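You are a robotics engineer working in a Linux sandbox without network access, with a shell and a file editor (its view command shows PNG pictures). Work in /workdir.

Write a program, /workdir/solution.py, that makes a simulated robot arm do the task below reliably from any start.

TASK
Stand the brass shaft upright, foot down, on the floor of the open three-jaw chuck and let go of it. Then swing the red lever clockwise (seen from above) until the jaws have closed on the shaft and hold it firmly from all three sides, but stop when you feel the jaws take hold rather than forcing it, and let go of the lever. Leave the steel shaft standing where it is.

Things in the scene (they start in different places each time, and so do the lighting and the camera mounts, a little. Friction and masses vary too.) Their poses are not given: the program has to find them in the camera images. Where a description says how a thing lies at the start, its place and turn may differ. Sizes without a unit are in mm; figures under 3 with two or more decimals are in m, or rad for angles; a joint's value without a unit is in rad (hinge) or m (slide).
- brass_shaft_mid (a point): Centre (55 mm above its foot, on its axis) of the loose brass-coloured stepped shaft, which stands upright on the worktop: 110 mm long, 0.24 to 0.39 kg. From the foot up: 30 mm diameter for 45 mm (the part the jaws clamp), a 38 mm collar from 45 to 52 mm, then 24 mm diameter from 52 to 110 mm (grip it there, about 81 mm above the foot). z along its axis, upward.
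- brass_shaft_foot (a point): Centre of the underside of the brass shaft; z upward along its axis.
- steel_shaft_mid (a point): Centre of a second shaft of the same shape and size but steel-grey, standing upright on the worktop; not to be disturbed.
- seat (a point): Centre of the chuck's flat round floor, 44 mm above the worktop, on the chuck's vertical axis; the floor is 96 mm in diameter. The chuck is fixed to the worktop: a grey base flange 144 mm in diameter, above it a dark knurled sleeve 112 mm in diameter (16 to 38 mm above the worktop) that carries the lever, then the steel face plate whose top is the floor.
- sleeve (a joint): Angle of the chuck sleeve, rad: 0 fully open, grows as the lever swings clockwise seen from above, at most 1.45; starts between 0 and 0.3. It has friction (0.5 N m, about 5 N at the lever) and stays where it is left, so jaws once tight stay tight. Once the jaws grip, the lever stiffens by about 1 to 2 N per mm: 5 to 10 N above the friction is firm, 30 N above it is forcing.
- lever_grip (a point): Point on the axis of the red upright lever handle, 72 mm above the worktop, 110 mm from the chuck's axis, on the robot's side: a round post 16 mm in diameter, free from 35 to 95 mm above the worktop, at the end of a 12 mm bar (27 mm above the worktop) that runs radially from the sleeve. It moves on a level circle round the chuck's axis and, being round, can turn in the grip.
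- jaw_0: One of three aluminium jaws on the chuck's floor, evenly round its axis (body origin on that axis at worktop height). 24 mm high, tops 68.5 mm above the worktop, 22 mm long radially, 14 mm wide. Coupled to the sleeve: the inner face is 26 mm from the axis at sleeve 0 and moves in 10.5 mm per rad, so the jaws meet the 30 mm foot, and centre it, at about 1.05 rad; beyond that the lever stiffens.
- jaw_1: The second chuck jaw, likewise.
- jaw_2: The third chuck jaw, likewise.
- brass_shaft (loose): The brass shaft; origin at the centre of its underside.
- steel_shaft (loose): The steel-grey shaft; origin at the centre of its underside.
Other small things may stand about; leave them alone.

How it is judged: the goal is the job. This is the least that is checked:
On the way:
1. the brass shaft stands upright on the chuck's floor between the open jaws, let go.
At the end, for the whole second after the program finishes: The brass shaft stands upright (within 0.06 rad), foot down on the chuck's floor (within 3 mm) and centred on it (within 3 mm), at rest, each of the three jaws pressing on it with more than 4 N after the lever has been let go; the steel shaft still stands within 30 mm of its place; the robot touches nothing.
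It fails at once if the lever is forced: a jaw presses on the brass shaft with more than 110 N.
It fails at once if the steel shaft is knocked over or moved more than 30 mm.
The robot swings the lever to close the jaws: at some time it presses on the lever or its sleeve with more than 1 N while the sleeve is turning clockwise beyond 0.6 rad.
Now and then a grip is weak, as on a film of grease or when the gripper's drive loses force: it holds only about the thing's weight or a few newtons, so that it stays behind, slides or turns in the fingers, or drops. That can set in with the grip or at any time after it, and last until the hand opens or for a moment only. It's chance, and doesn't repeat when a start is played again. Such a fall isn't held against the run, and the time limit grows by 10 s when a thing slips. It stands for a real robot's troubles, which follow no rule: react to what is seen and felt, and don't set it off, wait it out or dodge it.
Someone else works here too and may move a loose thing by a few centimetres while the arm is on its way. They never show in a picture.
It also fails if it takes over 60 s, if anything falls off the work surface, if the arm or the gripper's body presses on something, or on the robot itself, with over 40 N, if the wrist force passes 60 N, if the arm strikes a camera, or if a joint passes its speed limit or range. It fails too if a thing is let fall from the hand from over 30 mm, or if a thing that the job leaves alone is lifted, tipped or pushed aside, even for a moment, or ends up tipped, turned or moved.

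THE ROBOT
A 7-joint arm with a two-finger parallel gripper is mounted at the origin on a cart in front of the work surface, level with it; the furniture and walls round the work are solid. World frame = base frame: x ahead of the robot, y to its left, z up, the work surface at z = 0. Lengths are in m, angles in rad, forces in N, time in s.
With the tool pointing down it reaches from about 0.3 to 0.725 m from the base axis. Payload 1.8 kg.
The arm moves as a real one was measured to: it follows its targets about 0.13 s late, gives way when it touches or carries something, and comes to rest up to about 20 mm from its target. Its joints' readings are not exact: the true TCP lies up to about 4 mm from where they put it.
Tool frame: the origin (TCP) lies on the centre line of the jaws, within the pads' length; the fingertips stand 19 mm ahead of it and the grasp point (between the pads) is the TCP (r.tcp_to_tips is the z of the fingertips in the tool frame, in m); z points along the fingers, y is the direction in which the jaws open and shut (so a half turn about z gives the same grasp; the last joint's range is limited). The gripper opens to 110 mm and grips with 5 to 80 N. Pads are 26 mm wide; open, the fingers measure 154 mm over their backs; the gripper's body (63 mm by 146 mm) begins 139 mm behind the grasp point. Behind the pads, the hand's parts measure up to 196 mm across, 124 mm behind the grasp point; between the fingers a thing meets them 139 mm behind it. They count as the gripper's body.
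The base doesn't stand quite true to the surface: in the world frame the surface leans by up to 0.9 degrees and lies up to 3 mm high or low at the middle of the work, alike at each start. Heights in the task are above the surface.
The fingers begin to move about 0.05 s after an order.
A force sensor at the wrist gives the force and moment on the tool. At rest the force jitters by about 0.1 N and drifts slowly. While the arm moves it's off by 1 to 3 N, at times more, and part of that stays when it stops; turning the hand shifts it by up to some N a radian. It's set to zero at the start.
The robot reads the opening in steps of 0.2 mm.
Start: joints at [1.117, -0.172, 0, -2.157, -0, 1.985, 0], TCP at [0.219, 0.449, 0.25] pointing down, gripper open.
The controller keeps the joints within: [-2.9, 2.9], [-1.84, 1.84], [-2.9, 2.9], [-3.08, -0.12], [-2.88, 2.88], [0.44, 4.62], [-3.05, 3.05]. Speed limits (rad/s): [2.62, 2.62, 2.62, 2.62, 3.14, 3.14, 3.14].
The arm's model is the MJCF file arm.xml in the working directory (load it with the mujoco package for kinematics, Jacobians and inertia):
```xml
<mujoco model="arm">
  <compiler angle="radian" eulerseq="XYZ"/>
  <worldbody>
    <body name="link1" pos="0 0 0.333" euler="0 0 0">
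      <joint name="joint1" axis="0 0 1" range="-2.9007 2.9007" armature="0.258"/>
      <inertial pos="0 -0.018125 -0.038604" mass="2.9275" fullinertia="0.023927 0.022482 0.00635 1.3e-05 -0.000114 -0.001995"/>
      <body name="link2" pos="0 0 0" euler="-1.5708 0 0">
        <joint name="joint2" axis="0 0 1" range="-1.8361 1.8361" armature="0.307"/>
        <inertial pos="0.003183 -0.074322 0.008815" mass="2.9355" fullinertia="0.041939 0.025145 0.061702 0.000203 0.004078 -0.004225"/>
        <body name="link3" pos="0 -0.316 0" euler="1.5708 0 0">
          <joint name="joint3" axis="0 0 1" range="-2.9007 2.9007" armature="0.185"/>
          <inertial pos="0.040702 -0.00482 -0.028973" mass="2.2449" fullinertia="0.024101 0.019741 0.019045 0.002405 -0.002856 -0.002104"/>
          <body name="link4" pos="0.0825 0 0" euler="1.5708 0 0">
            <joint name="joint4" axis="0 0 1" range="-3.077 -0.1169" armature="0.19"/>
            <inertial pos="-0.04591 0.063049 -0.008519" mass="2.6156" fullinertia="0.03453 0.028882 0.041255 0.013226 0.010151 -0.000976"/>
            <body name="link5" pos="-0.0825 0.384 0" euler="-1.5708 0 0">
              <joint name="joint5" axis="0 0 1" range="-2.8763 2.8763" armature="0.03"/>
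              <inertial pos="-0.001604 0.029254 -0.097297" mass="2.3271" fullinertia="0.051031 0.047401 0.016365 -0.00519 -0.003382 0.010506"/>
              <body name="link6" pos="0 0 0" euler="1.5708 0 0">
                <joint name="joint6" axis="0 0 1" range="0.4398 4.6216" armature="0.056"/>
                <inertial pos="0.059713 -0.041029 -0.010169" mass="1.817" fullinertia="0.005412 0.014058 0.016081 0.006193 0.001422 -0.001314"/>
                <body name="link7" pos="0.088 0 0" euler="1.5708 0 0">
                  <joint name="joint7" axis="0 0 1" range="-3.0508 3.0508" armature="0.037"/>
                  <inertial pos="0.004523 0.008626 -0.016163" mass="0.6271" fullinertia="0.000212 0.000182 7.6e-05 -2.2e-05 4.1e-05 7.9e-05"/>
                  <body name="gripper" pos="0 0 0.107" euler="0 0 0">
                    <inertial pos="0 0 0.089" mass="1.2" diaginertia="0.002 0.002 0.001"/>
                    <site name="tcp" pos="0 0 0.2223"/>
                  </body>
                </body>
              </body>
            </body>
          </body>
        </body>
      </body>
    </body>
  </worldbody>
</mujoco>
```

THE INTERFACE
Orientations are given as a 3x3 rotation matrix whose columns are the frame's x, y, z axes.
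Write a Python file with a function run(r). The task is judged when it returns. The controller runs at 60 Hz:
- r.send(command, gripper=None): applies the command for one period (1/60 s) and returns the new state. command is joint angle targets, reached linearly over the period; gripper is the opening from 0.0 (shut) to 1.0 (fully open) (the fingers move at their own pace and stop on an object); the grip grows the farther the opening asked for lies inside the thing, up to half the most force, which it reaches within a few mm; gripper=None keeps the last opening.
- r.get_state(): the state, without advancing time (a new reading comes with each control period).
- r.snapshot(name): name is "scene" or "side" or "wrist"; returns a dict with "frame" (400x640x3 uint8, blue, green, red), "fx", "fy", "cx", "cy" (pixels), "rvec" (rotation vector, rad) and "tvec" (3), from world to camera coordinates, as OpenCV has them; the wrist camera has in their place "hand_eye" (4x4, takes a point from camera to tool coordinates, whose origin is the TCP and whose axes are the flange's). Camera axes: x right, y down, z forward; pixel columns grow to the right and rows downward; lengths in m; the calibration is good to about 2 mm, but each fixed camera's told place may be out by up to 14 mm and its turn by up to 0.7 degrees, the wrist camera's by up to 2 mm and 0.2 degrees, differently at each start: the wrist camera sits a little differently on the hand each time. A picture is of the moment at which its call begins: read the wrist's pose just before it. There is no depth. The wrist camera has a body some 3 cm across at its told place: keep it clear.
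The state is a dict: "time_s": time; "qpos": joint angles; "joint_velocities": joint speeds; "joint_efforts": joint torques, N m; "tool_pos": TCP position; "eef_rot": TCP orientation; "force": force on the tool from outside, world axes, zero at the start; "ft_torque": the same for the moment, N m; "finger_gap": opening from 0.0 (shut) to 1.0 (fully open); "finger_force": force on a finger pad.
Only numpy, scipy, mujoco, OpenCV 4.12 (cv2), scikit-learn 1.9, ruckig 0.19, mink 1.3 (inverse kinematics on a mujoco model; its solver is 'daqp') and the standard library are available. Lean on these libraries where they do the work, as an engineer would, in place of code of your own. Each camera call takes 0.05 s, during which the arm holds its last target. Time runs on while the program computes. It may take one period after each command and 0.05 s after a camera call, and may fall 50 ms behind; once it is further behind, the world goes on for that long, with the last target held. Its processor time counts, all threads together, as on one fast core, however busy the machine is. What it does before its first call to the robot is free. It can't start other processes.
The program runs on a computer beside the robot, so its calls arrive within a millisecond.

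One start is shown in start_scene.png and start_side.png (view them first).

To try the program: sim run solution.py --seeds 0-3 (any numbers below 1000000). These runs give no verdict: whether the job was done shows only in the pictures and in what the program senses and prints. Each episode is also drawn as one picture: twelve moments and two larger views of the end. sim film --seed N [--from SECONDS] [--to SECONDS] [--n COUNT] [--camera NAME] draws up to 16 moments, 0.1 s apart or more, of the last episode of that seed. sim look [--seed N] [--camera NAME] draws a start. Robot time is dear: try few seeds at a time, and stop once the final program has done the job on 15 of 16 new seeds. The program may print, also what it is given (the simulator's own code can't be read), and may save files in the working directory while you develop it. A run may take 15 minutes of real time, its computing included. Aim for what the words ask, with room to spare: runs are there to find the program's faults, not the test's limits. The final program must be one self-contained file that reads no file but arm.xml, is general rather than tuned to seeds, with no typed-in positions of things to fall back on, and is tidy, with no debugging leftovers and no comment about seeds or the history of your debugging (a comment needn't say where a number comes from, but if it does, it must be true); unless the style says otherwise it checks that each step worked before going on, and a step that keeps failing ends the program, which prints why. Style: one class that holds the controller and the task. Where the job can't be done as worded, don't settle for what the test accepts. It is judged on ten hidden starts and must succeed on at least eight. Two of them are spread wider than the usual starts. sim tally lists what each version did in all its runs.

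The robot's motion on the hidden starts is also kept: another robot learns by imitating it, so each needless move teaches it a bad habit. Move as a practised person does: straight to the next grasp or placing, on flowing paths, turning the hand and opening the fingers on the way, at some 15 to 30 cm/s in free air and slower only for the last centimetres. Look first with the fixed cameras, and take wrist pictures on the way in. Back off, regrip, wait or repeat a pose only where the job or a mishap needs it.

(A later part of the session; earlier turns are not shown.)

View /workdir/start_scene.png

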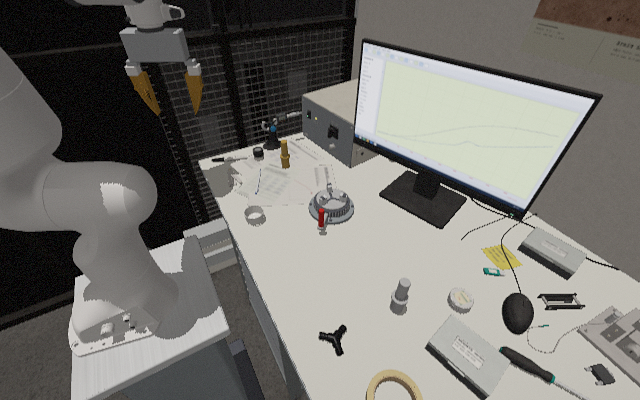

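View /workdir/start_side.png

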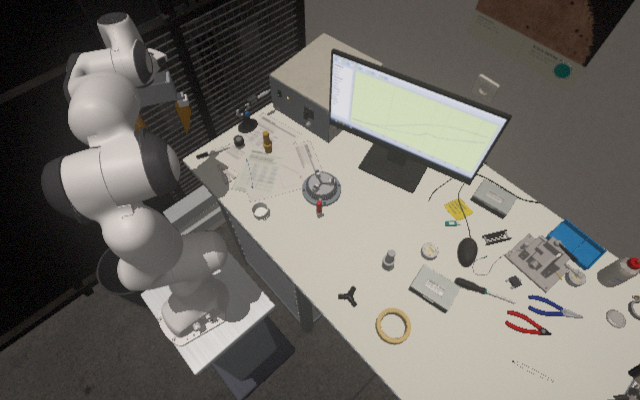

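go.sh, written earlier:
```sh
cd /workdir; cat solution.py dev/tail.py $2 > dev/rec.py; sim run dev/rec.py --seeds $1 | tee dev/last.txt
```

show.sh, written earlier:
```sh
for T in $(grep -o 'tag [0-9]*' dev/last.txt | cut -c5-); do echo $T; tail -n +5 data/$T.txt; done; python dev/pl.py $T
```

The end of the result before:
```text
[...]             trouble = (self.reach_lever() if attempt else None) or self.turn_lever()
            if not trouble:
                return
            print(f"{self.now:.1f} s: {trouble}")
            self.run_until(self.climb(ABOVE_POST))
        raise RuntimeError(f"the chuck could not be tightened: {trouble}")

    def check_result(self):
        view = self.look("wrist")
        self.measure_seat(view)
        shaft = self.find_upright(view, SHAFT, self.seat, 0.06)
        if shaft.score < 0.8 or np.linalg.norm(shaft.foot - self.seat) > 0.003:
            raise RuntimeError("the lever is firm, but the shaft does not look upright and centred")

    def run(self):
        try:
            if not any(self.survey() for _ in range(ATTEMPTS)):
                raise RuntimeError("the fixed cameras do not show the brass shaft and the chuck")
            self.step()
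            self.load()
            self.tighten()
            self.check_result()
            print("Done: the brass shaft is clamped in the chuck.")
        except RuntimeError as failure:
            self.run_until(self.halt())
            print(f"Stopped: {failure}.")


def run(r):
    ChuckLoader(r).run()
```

```bash
cd /workdir; PYTHONPATH=dev python - <<'E'
from ed import *
rep("max(self.pad_forces) < 20.0","max(self.pad_forces) < 0.85 * FULL_GRIP")
rep("PAD_GIVE = ","FULL_GRIP = 40.0              # pad force of a sound grip\nPAD_GIVE = ")
rep("# The robot.  Gains and friction are rounded from a fit to a logged free motion.","# The robot.  Stiffness, damping, friction and delay approximate the arm's own servo.")
rep("start=0.0, end=0.0):","start=0.0):");rep("starts and ends no sooner","starts no sooner");rep("start, end - profile.duration)","start)")
rep("push=3.5","push=4.5")
rep("self.agree(seats)\n        self.seat_measured = False\n","self.agree(seats)\n")
rep("        self.friction = LEVER_FRICTION\n","        self.friction = LEVER_FRICTION\n        self.firmness = self.swung = 0.0          # lever force above friction, and its travel\n")
between("            if self.lever_force(unloaded, 6)",'        return "the lever does not stay','''            self.firmness = self.lever_force(unloaded, 6) - self.friction
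            if self.firmness > FIRM - 2.0:
                return None if self.swung > 0.55 else "the lever jams before the jaws can be shut"
''')
rep('''                angle = self.open_yaw - self.azimuth(self.seat - self.state["tool_pos"])
                angles = np.append(angles, angle)''','''                self.swung = self.open_yaw - self.azimuth(self.seat - self.state["tool_pos"])
                angles = np.append(angles, self.swung)''')
rep("                free = (angles > max(angle - 0.35, angles[0] + 0.1)) & (angles < angle - 0.12)","                back = self.swung - angles\n                free = (back > 0.12) & (back < 0.35) & (angles > angles[0] + 0.1)")
rep('''    def check_result(self):
''','''    def check_result(self):
        """Confirm by sight that the shaft stands centred; return how far off it looks."""
''')
rep('''upright and centred")
''','''upright and centred")
        return np.linalg.norm(shaft.foot - self.seat)
''')
rep('''            self.check_result()
            print("Done: the brass shaft is clamped in the chuck.")''','''            offset = self.check_result()
            print(f"Done: shaft clamped {offset * 1000:.1f} mm off centre; lever swung "
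                  f"{self.swung:.2f} rad, to {self.firmness:.1f} N above its friction.")''')
E
awk 'length>100' solution.py; sim run solution.py --seeds 100-103
```

```text
seed 100: ran (13.12 s)
  peaks (forces smoothed over 0.04 s; joint_speed as a share of its limit): {'wrist_N': 9.79, 'joint_speed': 0.44}
  printed:
    Done: shaft clamped 0.6 mm off centre; lever swung 0.93 rad, to 7.9 N above its friction.
seed 101: ran (15.18 s)
  peaks (forces smoothed over 0.04 s; joint_speed as a share of its limit): {'wrist_N': 9.99, 'joint_speed': 0.42}
  printed:
    Done: shaft clamped 0.6 mm off centre; lever swung 1.10 rad, to 7.4 N above its friction.
seed 102: ran (14.52 s)
  peaks (forces smoothed over 0.04 s; joint_speed as a share of its limit): {'wrist_N': 9.89, 'joint_speed': 0.44}; upsets: ['brass_shaft was moved 26 mm at 2.7 s']
  printed:
    Done: shaft clamped 0.6 mm off centre; lever swung 0.92 rad, to 8.1 N above its friction.
seed 103: ran (41.99 s, 8.22 s of it while the program computed)
  peaks (forces smoothed over 0.04 s; joint_speed as a share of its limit): {'wrist_N': 3.89, 'joint_speed': 0.25}; upsets: ['brass_shaft was moved 18 mm at 1.0 s']
  printed:
    2.2 s: the wrist camera does not show the shaft where it was expected
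    7.2 s: the wrist camera does not show the shaft where it was expected
    10.5 s: the wrist camera does not show the shaft where it was expected
    25.2 s: the wrist camera does not show the shaft where it was expected
    Stopped: the brass shaft cannot be found at rest.
seed 100 drawn, picture: /workdir/pics/film_38_100.png
seed 101 drawn, picture: /workdir/pics/film_38_101.png
seed 102 drawn, picture: /workdir/pics/film_38_102.png
seed 103 drawn, picture: /workdir/pics/film_38_103.png
4 run
```

```bash
cd /workdir; cat > dev/short.py <<'E'

def HOOK(s,g):
    if s.c.now>3.2: raise SystemExit
    return g
E
bash dev/go.sh 103 dev/short.py | tail -n 4; bash dev/show.sh
```

View /workdir/pics/m.png

View /workdir/pics/film_38_103.png

```text
    2.2 s: the wrist camera does not show the shaft where it was expected
    tag 8904
seed 103 drawn, picture: /workdir/pics/film_39_103.png
1 run
8904
  0.10 fit n2 score 0.85 on_edge 1.00
  0.10 find_upright shaft 0.85 [0.4537 0.2614 0.    ] [0. 0. 1.] 51
  0.10 fit n2 score 0.80 on_edge 1.00
  0.10 find_upright lever 0.80 [ 0.3568 -0.1849 -0.    ] [0. 0. 1.] 26
  0.93 fit n2 score 0.83 on_edge 0.99
  0.93 find_upright shaft 0.83 [0.4651 0.2357 0.    ] [0. 0. 1.] 214
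  1.25 fit n2 score 0.53 on_edge 0.26
  1.25 find_upright shaft 0.53 [0.4653 0.216  0.    ] [0. 0. 1.] 257
  1.50 fit n2 score 0.59 on_edge 0.80
  1.50 find_upright shaft 0.59 [0.4647 0.2174 0.    ] [0. 0. 1.] 125
  1.75 fit n2 score 0.61 on_edge 0.87
  1.75 find_upright shaft 0.61 [0.4654 0.2186 0.    ] [0. 0. 1.] 160
  2.00 fit n2 score 0.60 on_edge 0.88
  2.00 find_upright shaft 0.60 [0.4653 0.2186 0.    ] [0. 0. 1.] 158
  2.25 fit n2 score 0.60 on_edge 0.87
  2.25 find_upright shaft 0.60 [0.4653 0.2185 0.    ] [0. 0. 1.] 157
  2.25 release tcp [0.4642 0.2357 0.1857] foot [0.4642 0.2357 0.1857]
  2.42 measure_seat False [ 0.4539 -0.1452  0.044 ]
  2.42 find_upright shaft 0.00 0 0 0
  2.42 fit n2 score 0.60 on_edge 0.87
  2.42 find_upright shaft 0.60 [ 0.4654  0.2186 -0.    ] [0. 0. 1.] 158
  2.42 fit n5 score 0.37 on_edge 0.52
  2.42 fit n5 score 0.49 on_edge 0.82
  2.42 fit n5 score 0.05 on_edge 0.72
  2.42 fit n5 score 0.05 on_edge 0.69
  2.42 fit n5 score 0.02 on_edge 0.75
  2.42 fit n5 score 0.03 on_edge 0.84
  2.42 find_fallen 0.49 [ 0.4328  0.1942 -0.0188] [0.5467 0.4057 0.7325] 158
  2.62 find_upright shaft 0.00 0 0 0
  2.62 fit n2 score 0.78 on_edge 1.00
  2.62 find_upright shaft 0.78 [0.4567 0.1992 0.    ] [0. 0. 1.] 67
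  2.62 fit n5 score 0.88 on_edge 0.99
  2.62 fit n5 score 0.87 on_edge 0.99
  2.62 find_fallen 0.88 [0.4555 0.1943 0.0073] [0.3579 0.906  0.226 ] 67
  2.75 find_upright shaft 0.00 0 0 0
  2.75 fit n2 score 0.82 on_edge 1.00
  2.75 find_upright shaft 0.82 [0.4529 0.242  0.    ] [0. 0. 1.] 39
  2.75 fit n5 score 0.76 on_edge 1.00
  2.75 fit n5 score 0.71 on_edge 0.98
  2.75 find_fallen 0.76 [0.4431 0.2238 0.0207] [ 0.4827  0.8752 -0.0328] 39
```

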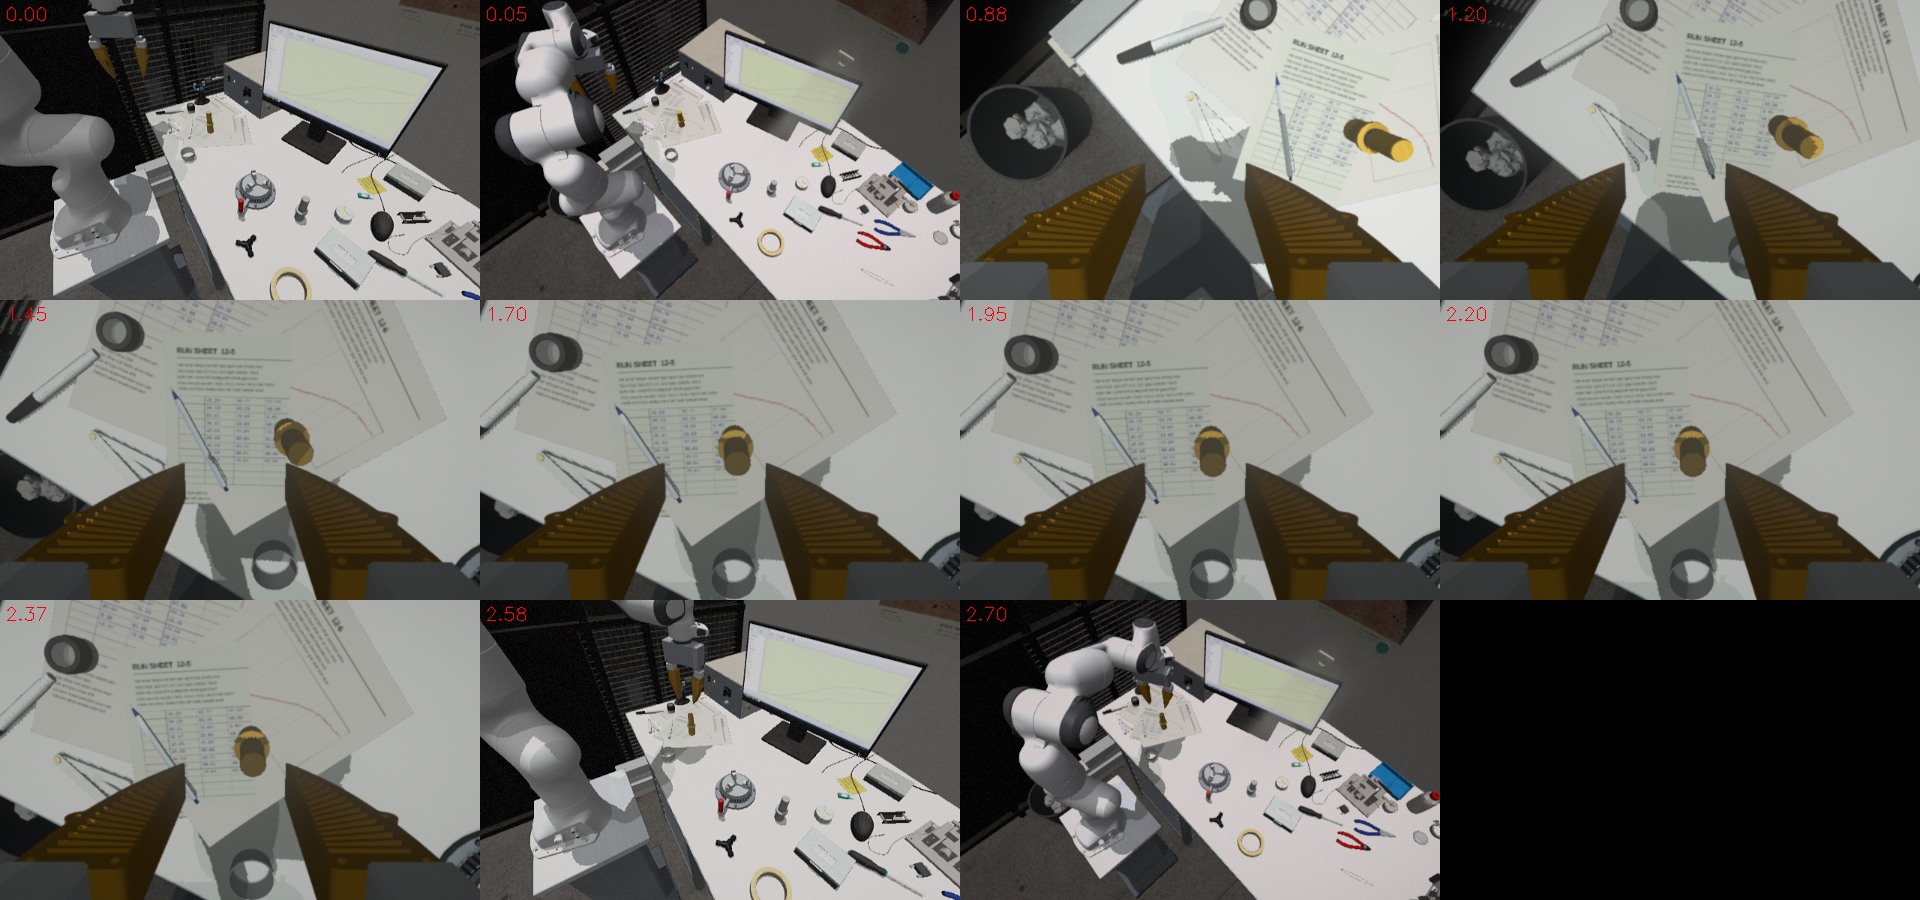

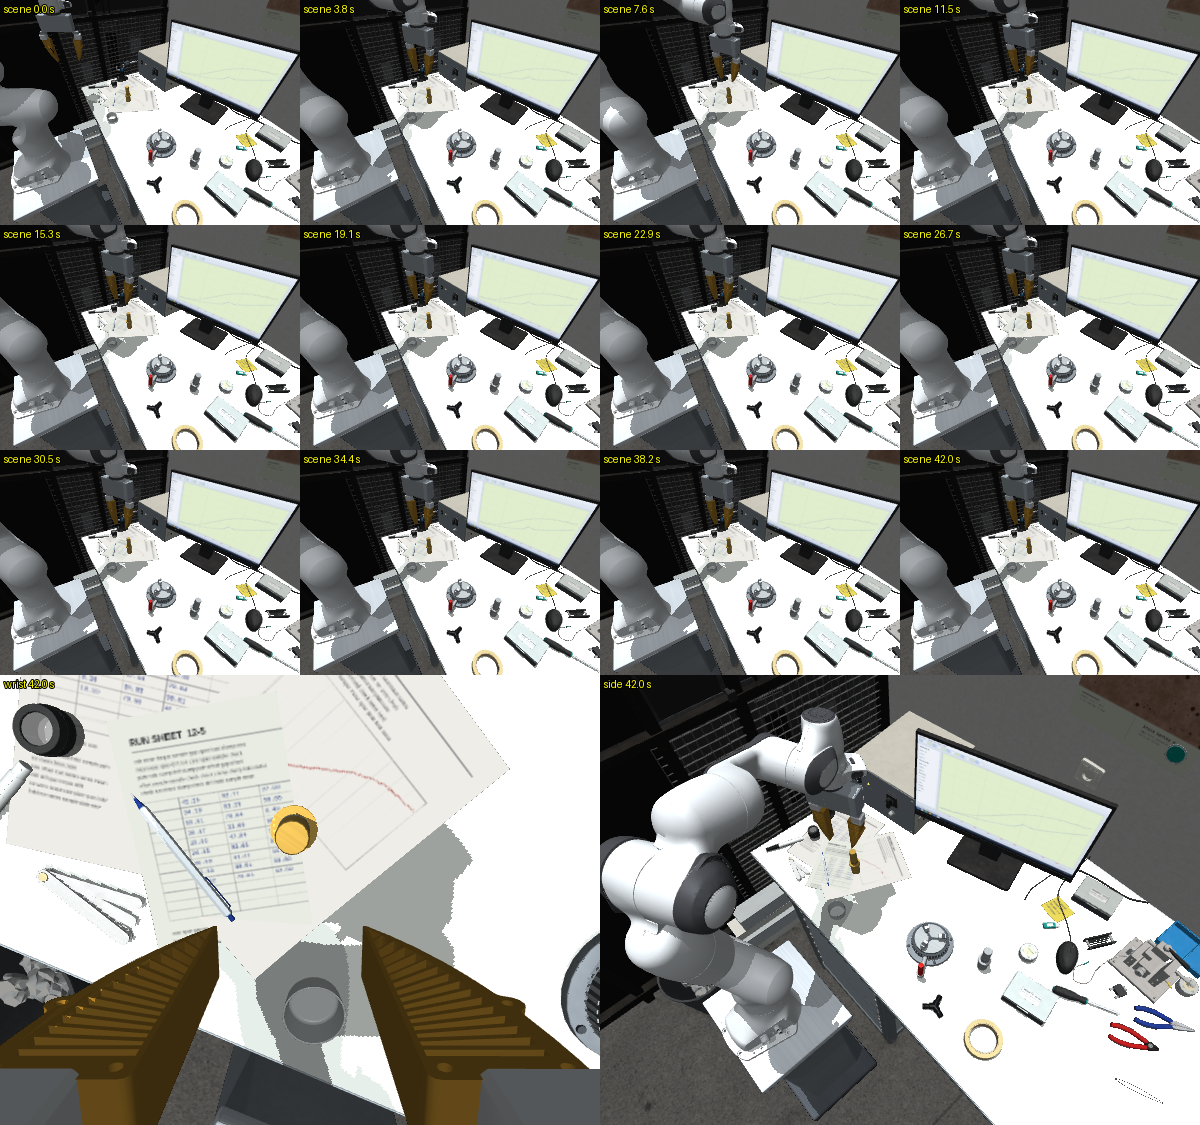

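```bash
cd /workdir; cat > dev/stress.py <<'E'
import sys,re,glob,pickle,time; sys.path.insert(0,'.')
from solution import *
from vis import R
from collections import defaultdict
c=ChuckLoader(R(pickle.load(open('data/cap0.pkl','rb'))));rng=np.random.default_rng(0)
AUG={'raw':lambda f:f,'haze':lambda f:255*(((f/255.)**2.2+.04)/1.04)**(1/2.2),'haze2':lambda f:255*(((f/255.)**2.2+.09)/1.09)**(1/2.2),'warm':lambda f:f*np.array([.88,1,1.07]),'cold':lambda f:f*np.array([1.1,1,.9]),'dark':lambda f:f*.6+rng.normal(0,2,f.shape)}
A=lambda k,p:dict(p,frame=np.clip(AUG[k](p['frame']),0,255).astype('u1'))
S=defaultdict(list);TT=[]
vec=lambda s:np.array(s.split(),float)
for fn in glob.glob('data/*.txt'):
    pics=pickle.load(open(fn[:-3]+'pkl','rb'))[1]
    for l in open(fn):
        m=re.match(r'\s*([\d.]+) (?:find_upright (shaft|lever) ([\d.]+)|measure_(seat) True) \[(.*?)\]',l)
        if not m or (m[3] and float(m[3])<(.5 if '8904' in fn else .8)): continue
        p=min(pics,key=lambda p:abs(p['state']['time_s']+.05-float(m[1])))
        if p['name']!='wrist': continue
        ref=vec(m[5]);kind=m[2] or 'seat'
        for k in AUG:
            q=A(k,p);t=time.process_time();v=c.make_view(q,p['state'])
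            if kind=='seat': c.seat=ref+[.01,.01,0];c.lever=UP;c.seat_measured=False;ok=c.measure_seat(v);e=np.linalg.norm(c.seat-ref);sc=ok
            else:
                f=c.find_upright(v,SHAFT if kind=='shaft' else LEVER,ref,.1);sc=f.score;ok=sc>(.8 if kind=='shaft' else .7);e=np.linalg.norm(f.foot-ref) if ok else 0
            TT.append(time.process_time()-t);S[kind,k].append((ok,e*ok,sc))
            if k=='raw' and ('8904' in fn or not ok): print(fn,m[1],round(sc,2),end='; ')
print()
for k,v in sorted(S.items()): v=np.array(v,float);print(k,int(v[:,0].sum()),len(v),'maxerr',round(v[:,1].max()*1e3,1),'p10',np.percentile(v[:,2],10).round(2))
print('time',np.percentile(TT,[50,95,100]).round(3))
ds=[pickle.load(open(f,'rb')) for f in glob.glob('data/cap*')];p=pickle.load(open('data/8904.pkl','rb'))[1];ds.append(dict(scene=p[0],side=p[1],state=p[0]['state']))
ref={}
for k in AUG:
    o=[]
    for i,d in enumerate(ds):
        c=ChuckLoader(R(dict(d,scene=A(k,d['scene']),side=A(k,d['side']))));t=time.process_time()
        if c.survey(): x=np.r_[c.shaft.foot,c.seat,c.lever];o.append(round(abs(x-ref.setdefault(i,x)).max()*1e3))
        else: o.append(None)
    print(k,o,round(time.process_time()-t,2))
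E
export OMP_NUM_THREADS=1; python dev/stress.py; PYTHONPATH=dev python - <<'E'
from ed import *
rep('''        if view.fixed:
            view.rotation''','''        # Colours are judged against the brighter half of the picture, mostly the white worktop.
        samples = view.frame[::8, ::8].reshape(-1, 3)
        white = np.median(samples[samples[:, 1] >= np.median(samples[:, 1])], axis=0) + 1.0
        balanced = cv2.transform(view.frame, np.diag(white.min() / white))
        view.hsv = cv2.cvtColor(balanced, cv2.COLOR_BGR2HSV)
        if view.fixed:
            view.rotation''')
rep('''        hsv = cv2.cvtColor(view.frame, cv2.COLOR_BGR2HSV)
        hues =''','''        hue, saturation, value = cv2.split(view.hsv)
        hues =''')
rep("cv2.LUT(hsv[..., 0], hues) & view.free & (hsv[..., 2] > 25)","cv2.LUT(hue, hues) & view.free & (value > 20)")
rep("for saturation in (50, 70, 95, 125) if view.fixed else (85, 125, 155):    # glare varies","for threshold in (22, 36, 58, 90, 130):       # glare washes colours out by varying amounts")
rep("(hsv[..., 1] > saturation)","(saturation > threshold)")
rep("if cv2.contourArea(contour) < 15:","if cv2.contourArea(contour) < (15 if view.fixed else 120):")
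rep('''        hsv = cv2.cvtColor(view.frame, cv2.COLOR_BGR2HSV)
        coloured = cv2.dilate(cv2.inRange(hsv,''','''        coloured = cv2.dilate(cv2.inRange(view.hsv,''')
E
echo AFTER; python dev/stress.py
```

```text
data/8904.txt 0.93 0.83; data/8904.txt 1.25 0.53; data/8904.txt 1.50 0.59; data/8904.txt 1.75 0.61; data/8904.txt 2.00 0.6; data/8904.txt 2.25 0.6; data/8904.txt 2.42 0.6; 
('lever', 'cold') 18 18 maxerr 0.2 p10 0.83
('lever', 'dark') 18 18 maxerr 0.2 p10 0.84
('lever', 'haze') 3 18 maxerr 0.3 p10 0.27
('lever', 'haze2') 0 18 maxerr 0.0 p10 0.0
('lever', 'raw') 18 18 maxerr 0.2 p10 0.84
('lever', 'warm') 18 18 maxerr 0.3 p10 0.85
('seat', 'cold') 38 38 maxerr 0.1 p10 1.0
('seat', 'dark') 38 38 maxerr 0.2 p10 1.0
('seat', 'haze') 38 38 maxerr 0.2 p10 1.0
('seat', 'haze2') 36 38 maxerr 0.4 p10 1.0
('seat', 'raw') 38 38 maxerr 0.1 p10 1.0
('seat', 'warm') 38 38 maxerr 0.1 p10 1.0
('shaft', 'cold') 64 74 maxerr 0.5 p10 0.55
('shaft', 'dark') 68 74 maxerr 0.5 p10 0.83
('shaft', 'haze') 10 74 maxerr 0.2 p10 0.12
('shaft', 'haze2') 0 74 maxerr 0.0 p10 0.02
('shaft', 'raw') 68 74 maxerr 0.5 p10 0.86
('shaft', 'warm') 74 74 maxerr 2.1 p10 0.89
time [0.013 0.024 0.038]
raw [0, 0, 0, 0, 0, 0, 0, 0, 0, 0, 0] 0.11
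haze [2, 1, 1, 0, 2, 2, 1, 0, 2, 1, 1] 0.05
haze2 [2, 7, 4, 1, 7, 4, 4, 1, 2, 1, 1] 0.05
warm [1, 2, 1, 1, 1, 1, 2, 2, 0, 2, 1] 0.1
cold [1, 2, 1, 1, 2, 4, 1, 1, 1, 1, 2] 0.06
dark [1, 0, 1, 0, 1, 1, 3, 0, 1, 0, 1] 0.07
AFTER
data/8904.txt 0.93 0.92; data/8904.txt 1.25 0.91; data/8904.txt 1.50 0.92; data/8904.txt 1.75 0.92; data/8904.txt 2.00 0.92; data/8904.txt 2.25 0.93; data/8904.txt 2.42 0.92; 
('lever', 'cold') 18 18 maxerr 0.3 p10 0.9
('lever', 'dark') 18 18 maxerr 0.3 p10 0.89
('lever', 'haze') 18 18 maxerr 0.3 p10 0.89
('lever', 'haze2') 17 18 maxerr 0.5 p10 0.83
('lever', 'raw') 18 18 maxerr 0.4 p10 0.9
('lever', 'warm') 18 18 maxerr 0.3 p10 0.9
('seat', 'cold') 38 38 maxerr 0.1 p10 1.0
('seat', 'dark') 38 38 maxerr 0.2 p10 1.0
('seat', 'haze') 38 38 maxerr 0.2 p10 1.0
('seat', 'haze2') 36 38 maxerr 0.4 p10 1.0
('seat', 'raw') 38 38 maxerr 0.1 p10 1.0
('seat', 'warm') 38 38 maxerr 0.1 p10 1.0
('shaft', 'cold') 74 74 maxerr 2.3 p10 0.92
('shaft', 'dark') 74 74 maxerr 2.1 p10 0.92
('shaft', 'haze') 74 74 maxerr 2.0 p10 0.91
('shaft', 'haze2') 63 74 maxerr 0.7 p10 0.72
('shaft', 'raw') 74 74 maxerr 2.3 p10 0.92
('shaft', 'warm') 74 74 maxerr 2.3 p10 0.92
time [0.013 0.022 0.041]
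raw [0, 0, 0, 0, 0, 0, 0, 0, 0, 0, 0] 0.13
haze [0, 0, 0, 1, 0, 2, 2, 0, 1, 0, 2] 0.07
haze2 [1, 0, 0, 0, 1, 2, 1, 0, 1, 2, 1] 0.1
warm [0, 0, 0, 0, 0, 0, 1, 0, 0, 1, 0] 0.16
cold [0, 0, 1, 0, 0, 0, 1, 0, 0, 0, 0] 0.1
dark [1, 1, 1, 0, 1, 0, 1, 1, 0, 1, 2] 0.14
```

```bash
cd /workdir; PYTHONPATH=dev python - <<'E'
from ed import *
rep("# Edge pixels lie about a pixel inside the outline; the last unknown is how far.","# Edge pixels lie a little inside the outline; the last unknown is how far.")
rep("+ 0.8 + 0.3 * scaled[-1]","+ 0.5 + 0.4 * scaled[-1]")
E
PYTHONPATH=dev:. python - <<'E'
import re,pickle
from vis import *
c=ChuckLoader(R(pickle.load(open('data/cap0.pkl','rb'))))
for T in (98580,66256,98301,44884,87010,57079):
    pics=pickle.load(open(f'data/{T}.pkl','rb'))[1];c.held_foot=np.array([0,0,.08]);c.held_axis=-UP;ok=[]
    for l in open(f'data/{T}.txt'):
        if 'measure_held' in l:
            p=min(pics,key=lambda p:abs(p['state']['time_s']+.05-float(l.split()[0])));t=time.process_time();ok.append(c.measure_held(c.make_view(p,p['state'])));t=time.process_time()-t;L=l
    print(ok,c.held_foot,c.held_axis,round(t,3),'was',L[25:52])
E
sim run solution.py --seeds 200-205
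```

```text
seed 200: ran (11.78 s, 0.05 s of it while the program computed)
  peaks (forces smoothed over 0.04 s; joint_speed as a share of its limit): {'wrist_N': 9.99, 'joint_speed': 0.44}
  printed:
    Done: shaft clamped 0.7 mm off centre; lever swung 0.81 rad, to 7.6 N above its friction.
seed 201: ran (13.39 s, 0.07 s of it while the program computed)
  peaks (forces smoothed over 0.04 s; joint_speed as a share of its limit): {'wrist_N': 10.23, 'joint_speed': 0.44}
  printed:
    Done: shaft clamped 0.6 mm off centre; lever swung 1.10 rad, to 6.9 N above its friction.
seed 202: ran (14.1 s)
  peaks (forces smoothed over 0.04 s; joint_speed as a share of its limit): {'wrist_N': 9.62, 'joint_speed': 0.43}
  printed:
    Done: shaft clamped 0.7 mm off centre; lever swung 1.00 rad, to 7.1 N above its friction.
seed 203: ran (13.03 s, 0.05 s of it while the program computed)
  peaks (forces smoothed over 0.04 s; joint_speed as a share of its limit): {'wrist_N': 9.76, 'joint_speed': 0.45}; upsets: ['brass_shaft was moved 23 mm at 1.6 s']
  printed:
    Done: shaft clamped 0.6 mm off centre; lever swung 0.84 rad, to 7.3 N above its friction.
seed 204: ran (12.78 s)
  peaks (forces smoothed over 0.04 s; joint_speed as a share of its limit): {'wrist_N': 10.1, 'joint_speed': 0.44}
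  printed:
    Done: shaft clamped 0.5 mm off centre; lever swung 1.03 rad, to 7.9 N above its friction.
seed 205: ran (12.28 s, 0.08 s of it while the program computed)
  peaks (forces smoothed over 0.04 s; joint_speed as a share of its limit): {'wrist_N': 9.83, 'joint_speed': 0.44}; upsets: ['brass_shaft was moved 21 mm at 1.7 s']
  printed:
    Done: shaft clamped 0.4 mm off centre; lever swung 0.82 rad, to 7.8 N above its friction.
seed 200 drawn, picture: /workdir/pics/film_45_200.png
seed 201 drawn, picture: /workdir/pics/film_45_201.png
seed 202 drawn, picture: /workdir/pics/film_45_202.png
seed 203 drawn, picture: /workdir/pics/film_45_203.png
seed 204 drawn, picture: /workdir/pics/film_45_204.png
seed 205 drawn, picture: /workdir/pics/film_45_205.png
6 run
Traceback (most recent call last):
  File "<stdin>", line 2, in <module>
  File "/workdir/dev/vis.py", line 1, in <module>
    import sys,pickle,time,cv2,numpy as np
ModuleNotFoundError: No module named 'cv2'
```

```bash
cd /workdir; cat > dev/held.py <<'E'
import re,pickle
from vis import *
c=ChuckLoader(R(pickle.load(open('data/cap0.pkl','rb'))))
for T in (98580,66256,98301,44884,87010,57079):
    pics=pickle.load(open(f'data/{T}.pkl','rb'))[1];c.held_foot=np.array([0,0,.08]);c.held_axis=-UP;ok=[]
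    for l in open(f'data/{T}.txt'):
        if 'measure_held' in l:
            p=min(pics,key=lambda p:abs(p['state']['time_s']+.05-float(l.split()[0])));t=time.process_time();ok.append(c.measure_held(c.make_view(p,p['state'])));t=time.process_time()-t;L=l
    print(ok,c.held_foot,c.held_axis,round(t,3),'was',L[25:52])
E
OMP_NUM_THREADS=1 python dev/held.py; sim run solution.py --seeds 206-210
```

```text
[True, True, True] [-0.0004  0.0005  0.08  ] [ 0.0071 -0.     -1.    ] 0.017 was [-0.0022  0.0004  0.0864] [
[True, True, True] [-0.0003  0.0001  0.0861] [ 0.0023 -0.     -1.    ] 0.021 was [-0.0005  0.0001  0.0866] [
[True, True, True] [ 0.0002 -0.0003  0.076 ] [ 0.0129  0.     -0.9999] 0.011 was [-0.0002 -0.0002  0.0775] [
[True, True, True] [-0.001   0.0003  0.0831] [-0.0075  0.     -1.    ] 0.014 was [-0.002   0.0004  0.0852] [
[True, True, True] [-0.0006 -0.0005  0.0797] [ 0.0122 -0.     -0.9999] 0.017 was [-0.0012 -0.0006  0.0822] [
[True, True, True] [-0.0007 -0.0017  0.0789] [ 0.0137 -0.     -0.9999] 0.012 was [-0.0014 -0.0017  0.0816] [
seed 206: ran (15.47 s, 0.05 s of it while the program computed)
  peaks (forces smoothed over 0.04 s; joint_speed as a share of its limit): {'wrist_N': 9.67, 'joint_speed': 0.43}; upsets: ['brass_shaft was moved 22 mm at 3.3 s']
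  printed:
    Done: shaft clamped 0.5 mm off centre; lever swung 1.06 rad, to 7.5 N above its friction.
seed 207: ran (13.98 s)
  peaks (forces smoothed over 0.04 s; joint_speed as a share of its limit): {'wrist_N': 10.13, 'joint_speed': 0.44}; upsets: ['brass_shaft was moved 16 mm at 2.4 s']
  printed:
    Done: shaft clamped 0.6 mm off centre; lever swung 0.91 rad, to 7.2 N above its friction.
seed 208: ran (14.77 s, 0.05 s of it while the program computed)
  peaks (forces smoothed over 0.04 s; joint_speed as a share of its limit): {'wrist_N': 9.82, 'joint_speed': 0.45}
  printed:
    Done: shaft clamped 0.7 mm off centre; lever swung 1.02 rad, to 7.4 N above its friction.
seed 209: ran (14.69 s, 0.14 s of it while the program computed)
  peaks (forces smoothed over 0.04 s; joint_speed as a share of its limit): {'wrist_N': 10.02, 'joint_speed': 0.44}
  printed:
    Done: shaft clamped 0.7 mm off centre; lever swung 1.00 rad, to 7.7 N above its friction.
seed 210: ran (15.03 s, 0.13 s of it while the program computed)
  peaks (forces smoothed over 0.04 s; joint_speed as a share of its limit): {'wrist_N': 9.74, 'joint_speed': 0.45}; upsets: ['brass_shaft was moved 23 mm at 3.3 s']
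  printed:
    Done: shaft clamped 0.4 mm off centre; lever swung 0.84 rad, to 7.6 N above its friction.
seed 206 drawn, picture: /workdir/pics/film_50_206.png
seed 207 drawn, picture: /workdir/pics/film_50_207.png
seed 208 drawn, picture: /workdir/pics/film_50_208.png
seed 209 drawn, picture: /workdir/pics/film_50_209.png
seed 210 drawn, picture: /workdir/pics/film_50_210.png
5 run
```

```bash
cd /workdir; sim run solution.py --seeds 211-215 | grep -v drawn; python - <<'E'
import cv2,glob,numpy as np
ims=[cv2.putText(cv2.resize(cv2.imread(glob.glob(f'pics/film_*_{s}.png')[0])[675:],(800,300)),str(s),(5,40),0,.8,(0,0,255),2) for s in range(200,216)]
cv2.imwrite('pics/ends.png',np.vstack([np.hstack(ims[i:i+2]) for i in range(0,16,2)]))
E
sim tally | tail -n 30
```

View /workdir/pics/ends.png

```text
seed 211: ran (12.5 s)
  peaks (forces smoothed over 0.04 s; joint_speed as a share of its limit): {'wrist_N': 9.92, 'joint_speed': 0.44}; upsets: ['brass_shaft was moved 22 mm at 1.4 s']
  printed:
    Done: shaft clamped 0.5 mm off centre; lever swung 0.89 rad, to 7.6 N above its friction.
seed 212: ran (14.28 s, 0.08 s of it while the program computed)
  peaks (forces smoothed over 0.04 s; joint_speed as a share of its limit): {'wrist_N': 9.11, 'joint_speed': 0.43}
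  printed:
    Done: shaft clamped 0.6 mm off centre; lever swung 0.94 rad, to 6.7 N above its friction.
seed 213: ran (13.56 s, 0.11 s of it while the program computed)
  peaks (forces smoothed over 0.04 s; joint_speed as a share of its limit): {'wrist_N': 9.62, 'joint_speed': 0.44}
  printed:
    Done: shaft clamped 0.6 mm off centre; lever swung 0.99 rad, to 7.5 N above its friction.
seed 214: ran (13.86 s, 0.12 s of it while the program computed)
  peaks (forces smoothed over 0.04 s; joint_speed as a share of its limit): {'wrist_N': 10.47, 'joint_speed': 0.42}; upsets: ['brass_shaft was moved 24 mm at 2.8 s']
  printed:
    Done: shaft clamped 0.7 mm off centre; lever swung 0.90 rad, to 7.4 N above its friction.
seed 215: ran (13.25 s)
  peaks (forces smoothed over 0.04 s; joint_speed as a share of its limit): {'wrist_N': 10.06, 'joint_speed': 0.42}; upsets: ['brass_shaft was moved 25 mm at 1.3 s']
  printed:
    Done: shaft clamped 0.4 mm off centre; lever swung 0.91 rad, to 7.5 N above its friction.
5 run
versions 1-5: 18 runs
version 6, dev/rec.py: 7 runs, on seeds 2-8; peak wrist force 11 N, highest fall 0 mm, largest shift of a thing to be left alone 0 mm
version 7, dev/rec.py: 2 runs, on seeds 6-7; peak wrist force 10 N, highest fall 101 mm, largest shift of a thing to be left alone 0 mm
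version 8, dev/rec.py: 1 runs, on seeds 6; peak wrist force 21 N, highest fall 101 mm, largest shift of a thing to be left alone 0 mm
version 9, dev/rec.py: 1 runs, on seeds 1; peak wrist force 11 N, highest fall 52 mm, largest shift of a thing to be left alone 53 mm
version 10, dev/rec.py: 1 runs, on seeds 6; peak wrist force 6 N, highest fall 101 mm, largest shift of a thing to be left alone 0 mm
version 11, dev/rec.py: 1 runs, on seeds 1; peak wrist force 10 N, highest fall 0 mm, largest shift of a thing to be left alone 0 mm
version 12, dev/rec.py: 1 runs, on seeds 6; peak wrist force 6 N, highest fall 101 mm, largest shift of a thing to be left alone 0 mm
version 13, dev/rec.py: 1 runs, on seeds 4; peak wrist force 10 N, highest fall 48 mm, largest shift of a thing to be left alone 0 mm
version 14, dev/rec.py: 1 runs, on seeds 6; peak wrist force 10 N, highest fall 80 mm, largest shift of a thing to be left alone 0 mm
version 15, solution.py: 4 runs, on seeds 100-103; peak wrist force 10 N, highest fall 0 mm, largest shift of a thing to be left alone 0 mm
version 16, dev/rec.py: 1 runs, on seeds 103; peak wrist force 2 N, highest fall 0 mm, largest shift of a thing to be left alone 0 mm
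version 17, solution.py as it stands: 16 runs, on seeds 200-215; peak wrist force 10 N, highest fall 0 mm, largest shift of a thing to be left alone 0 mm
```

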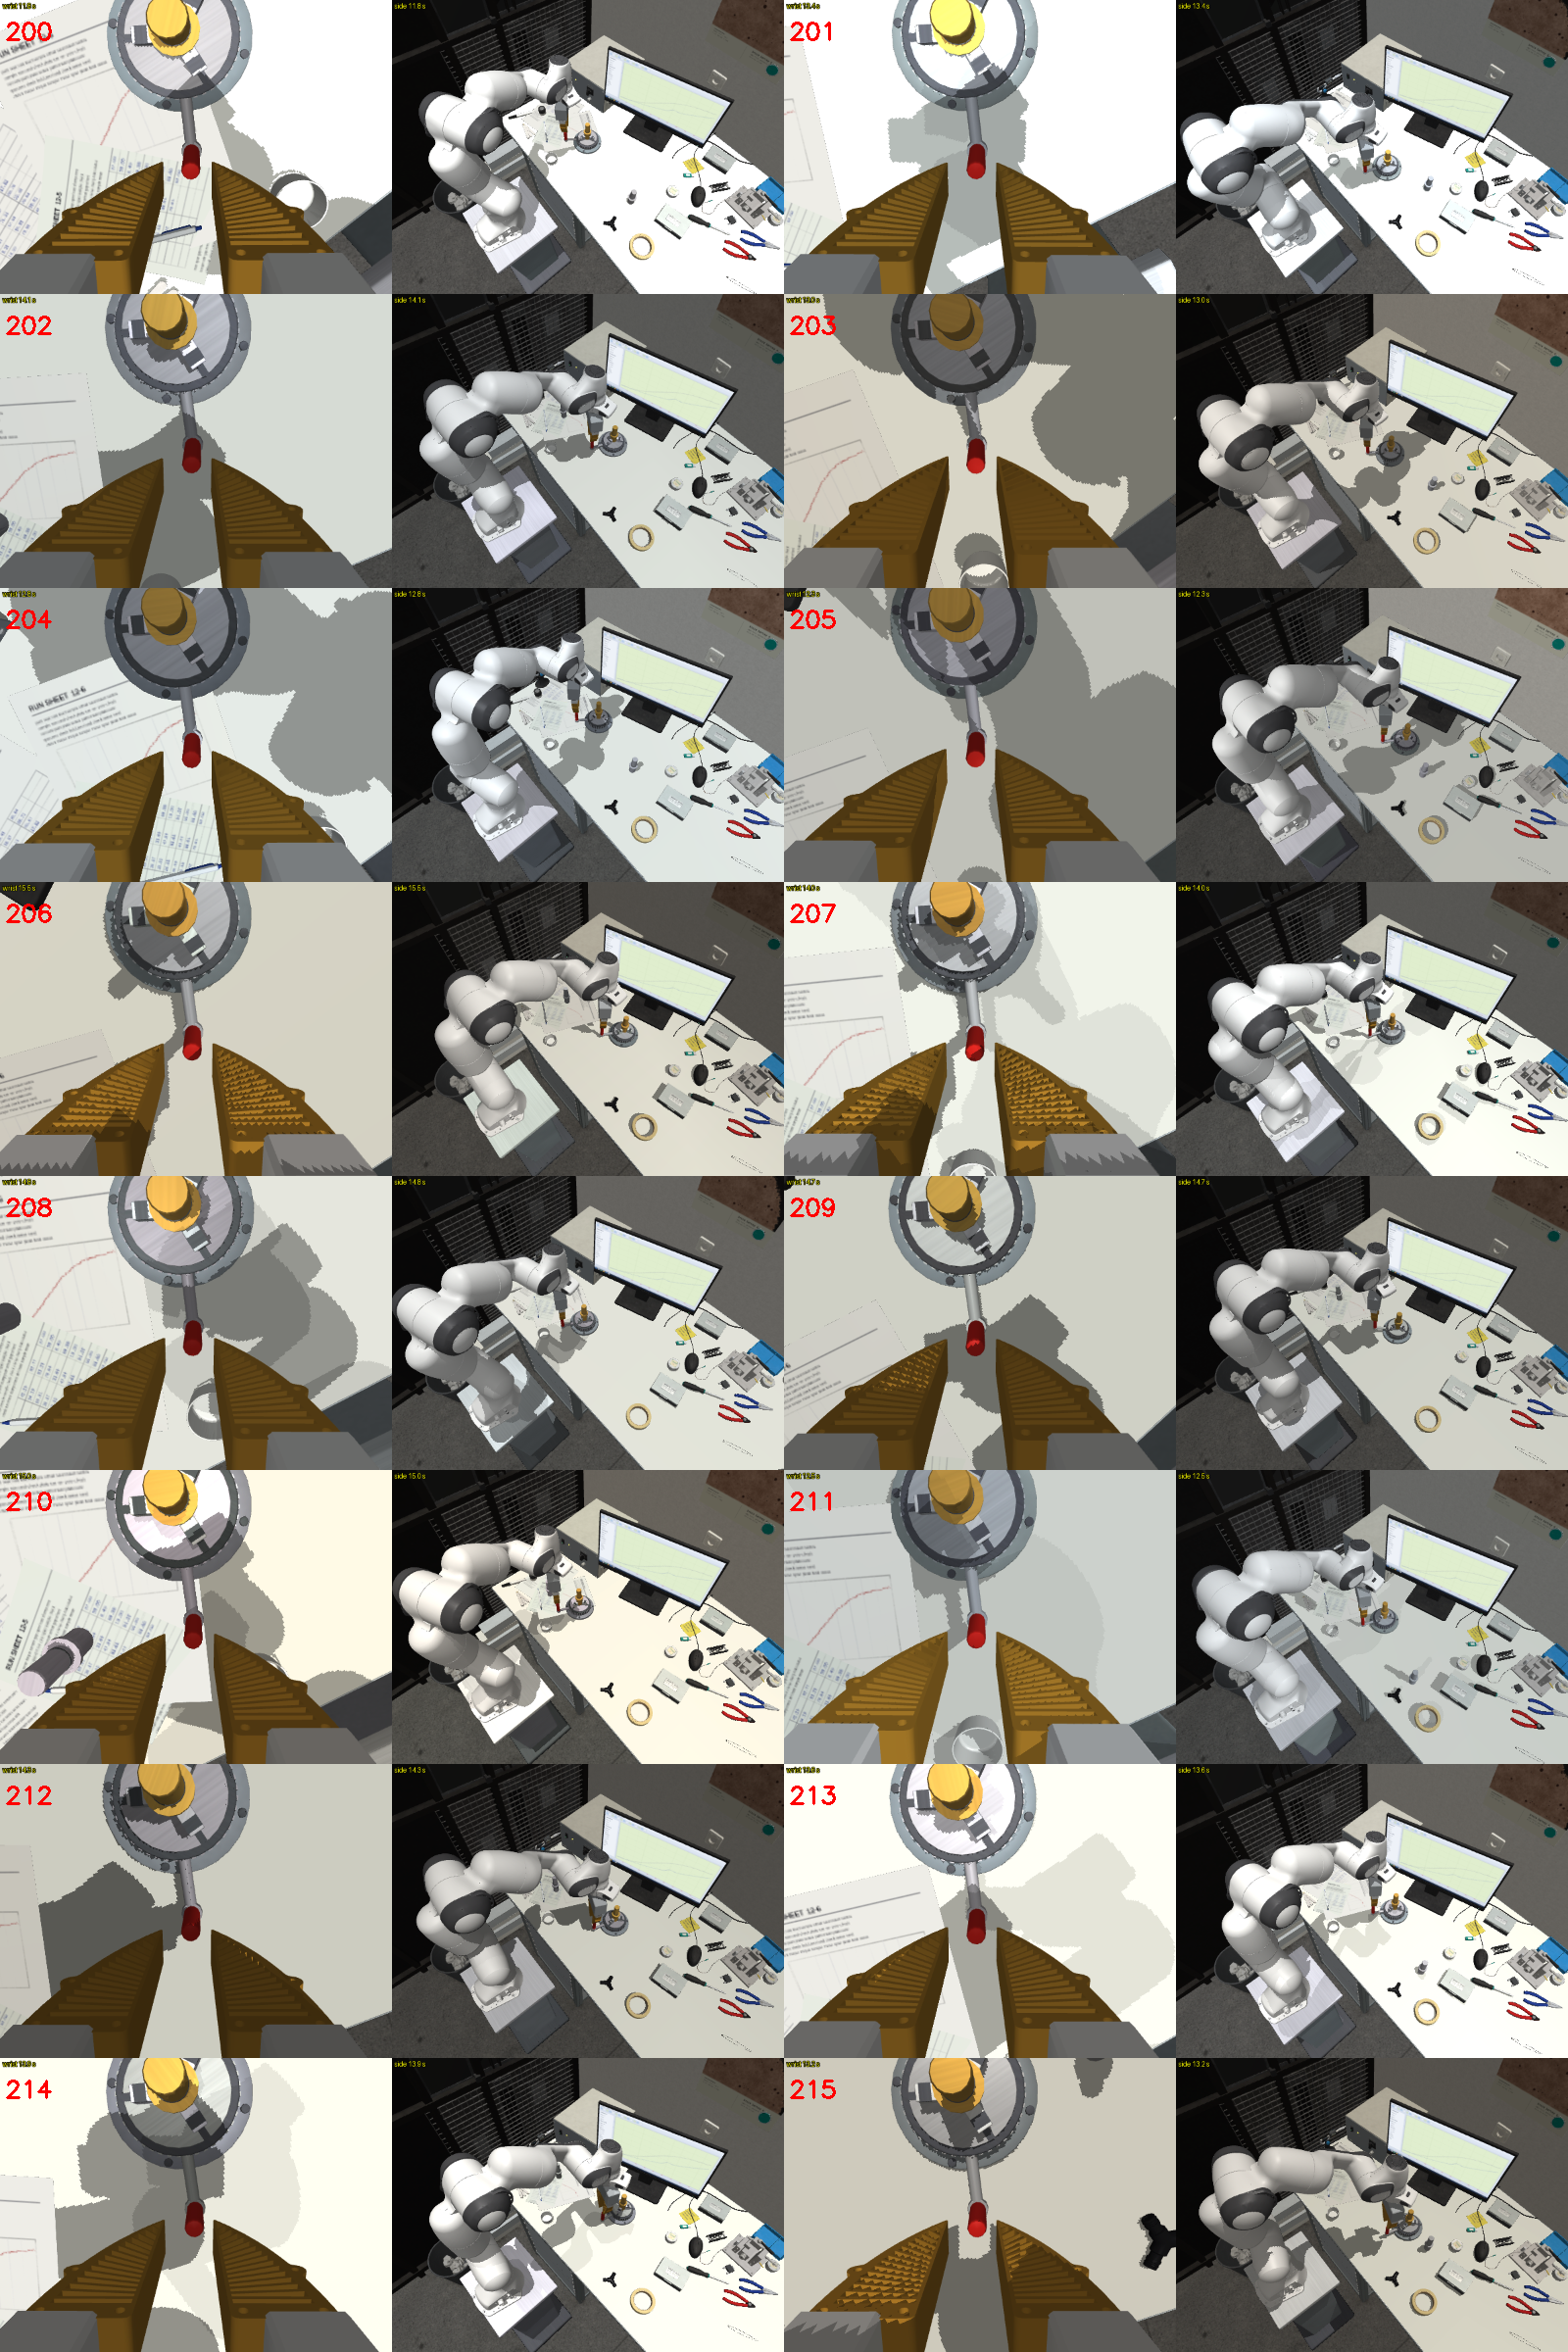

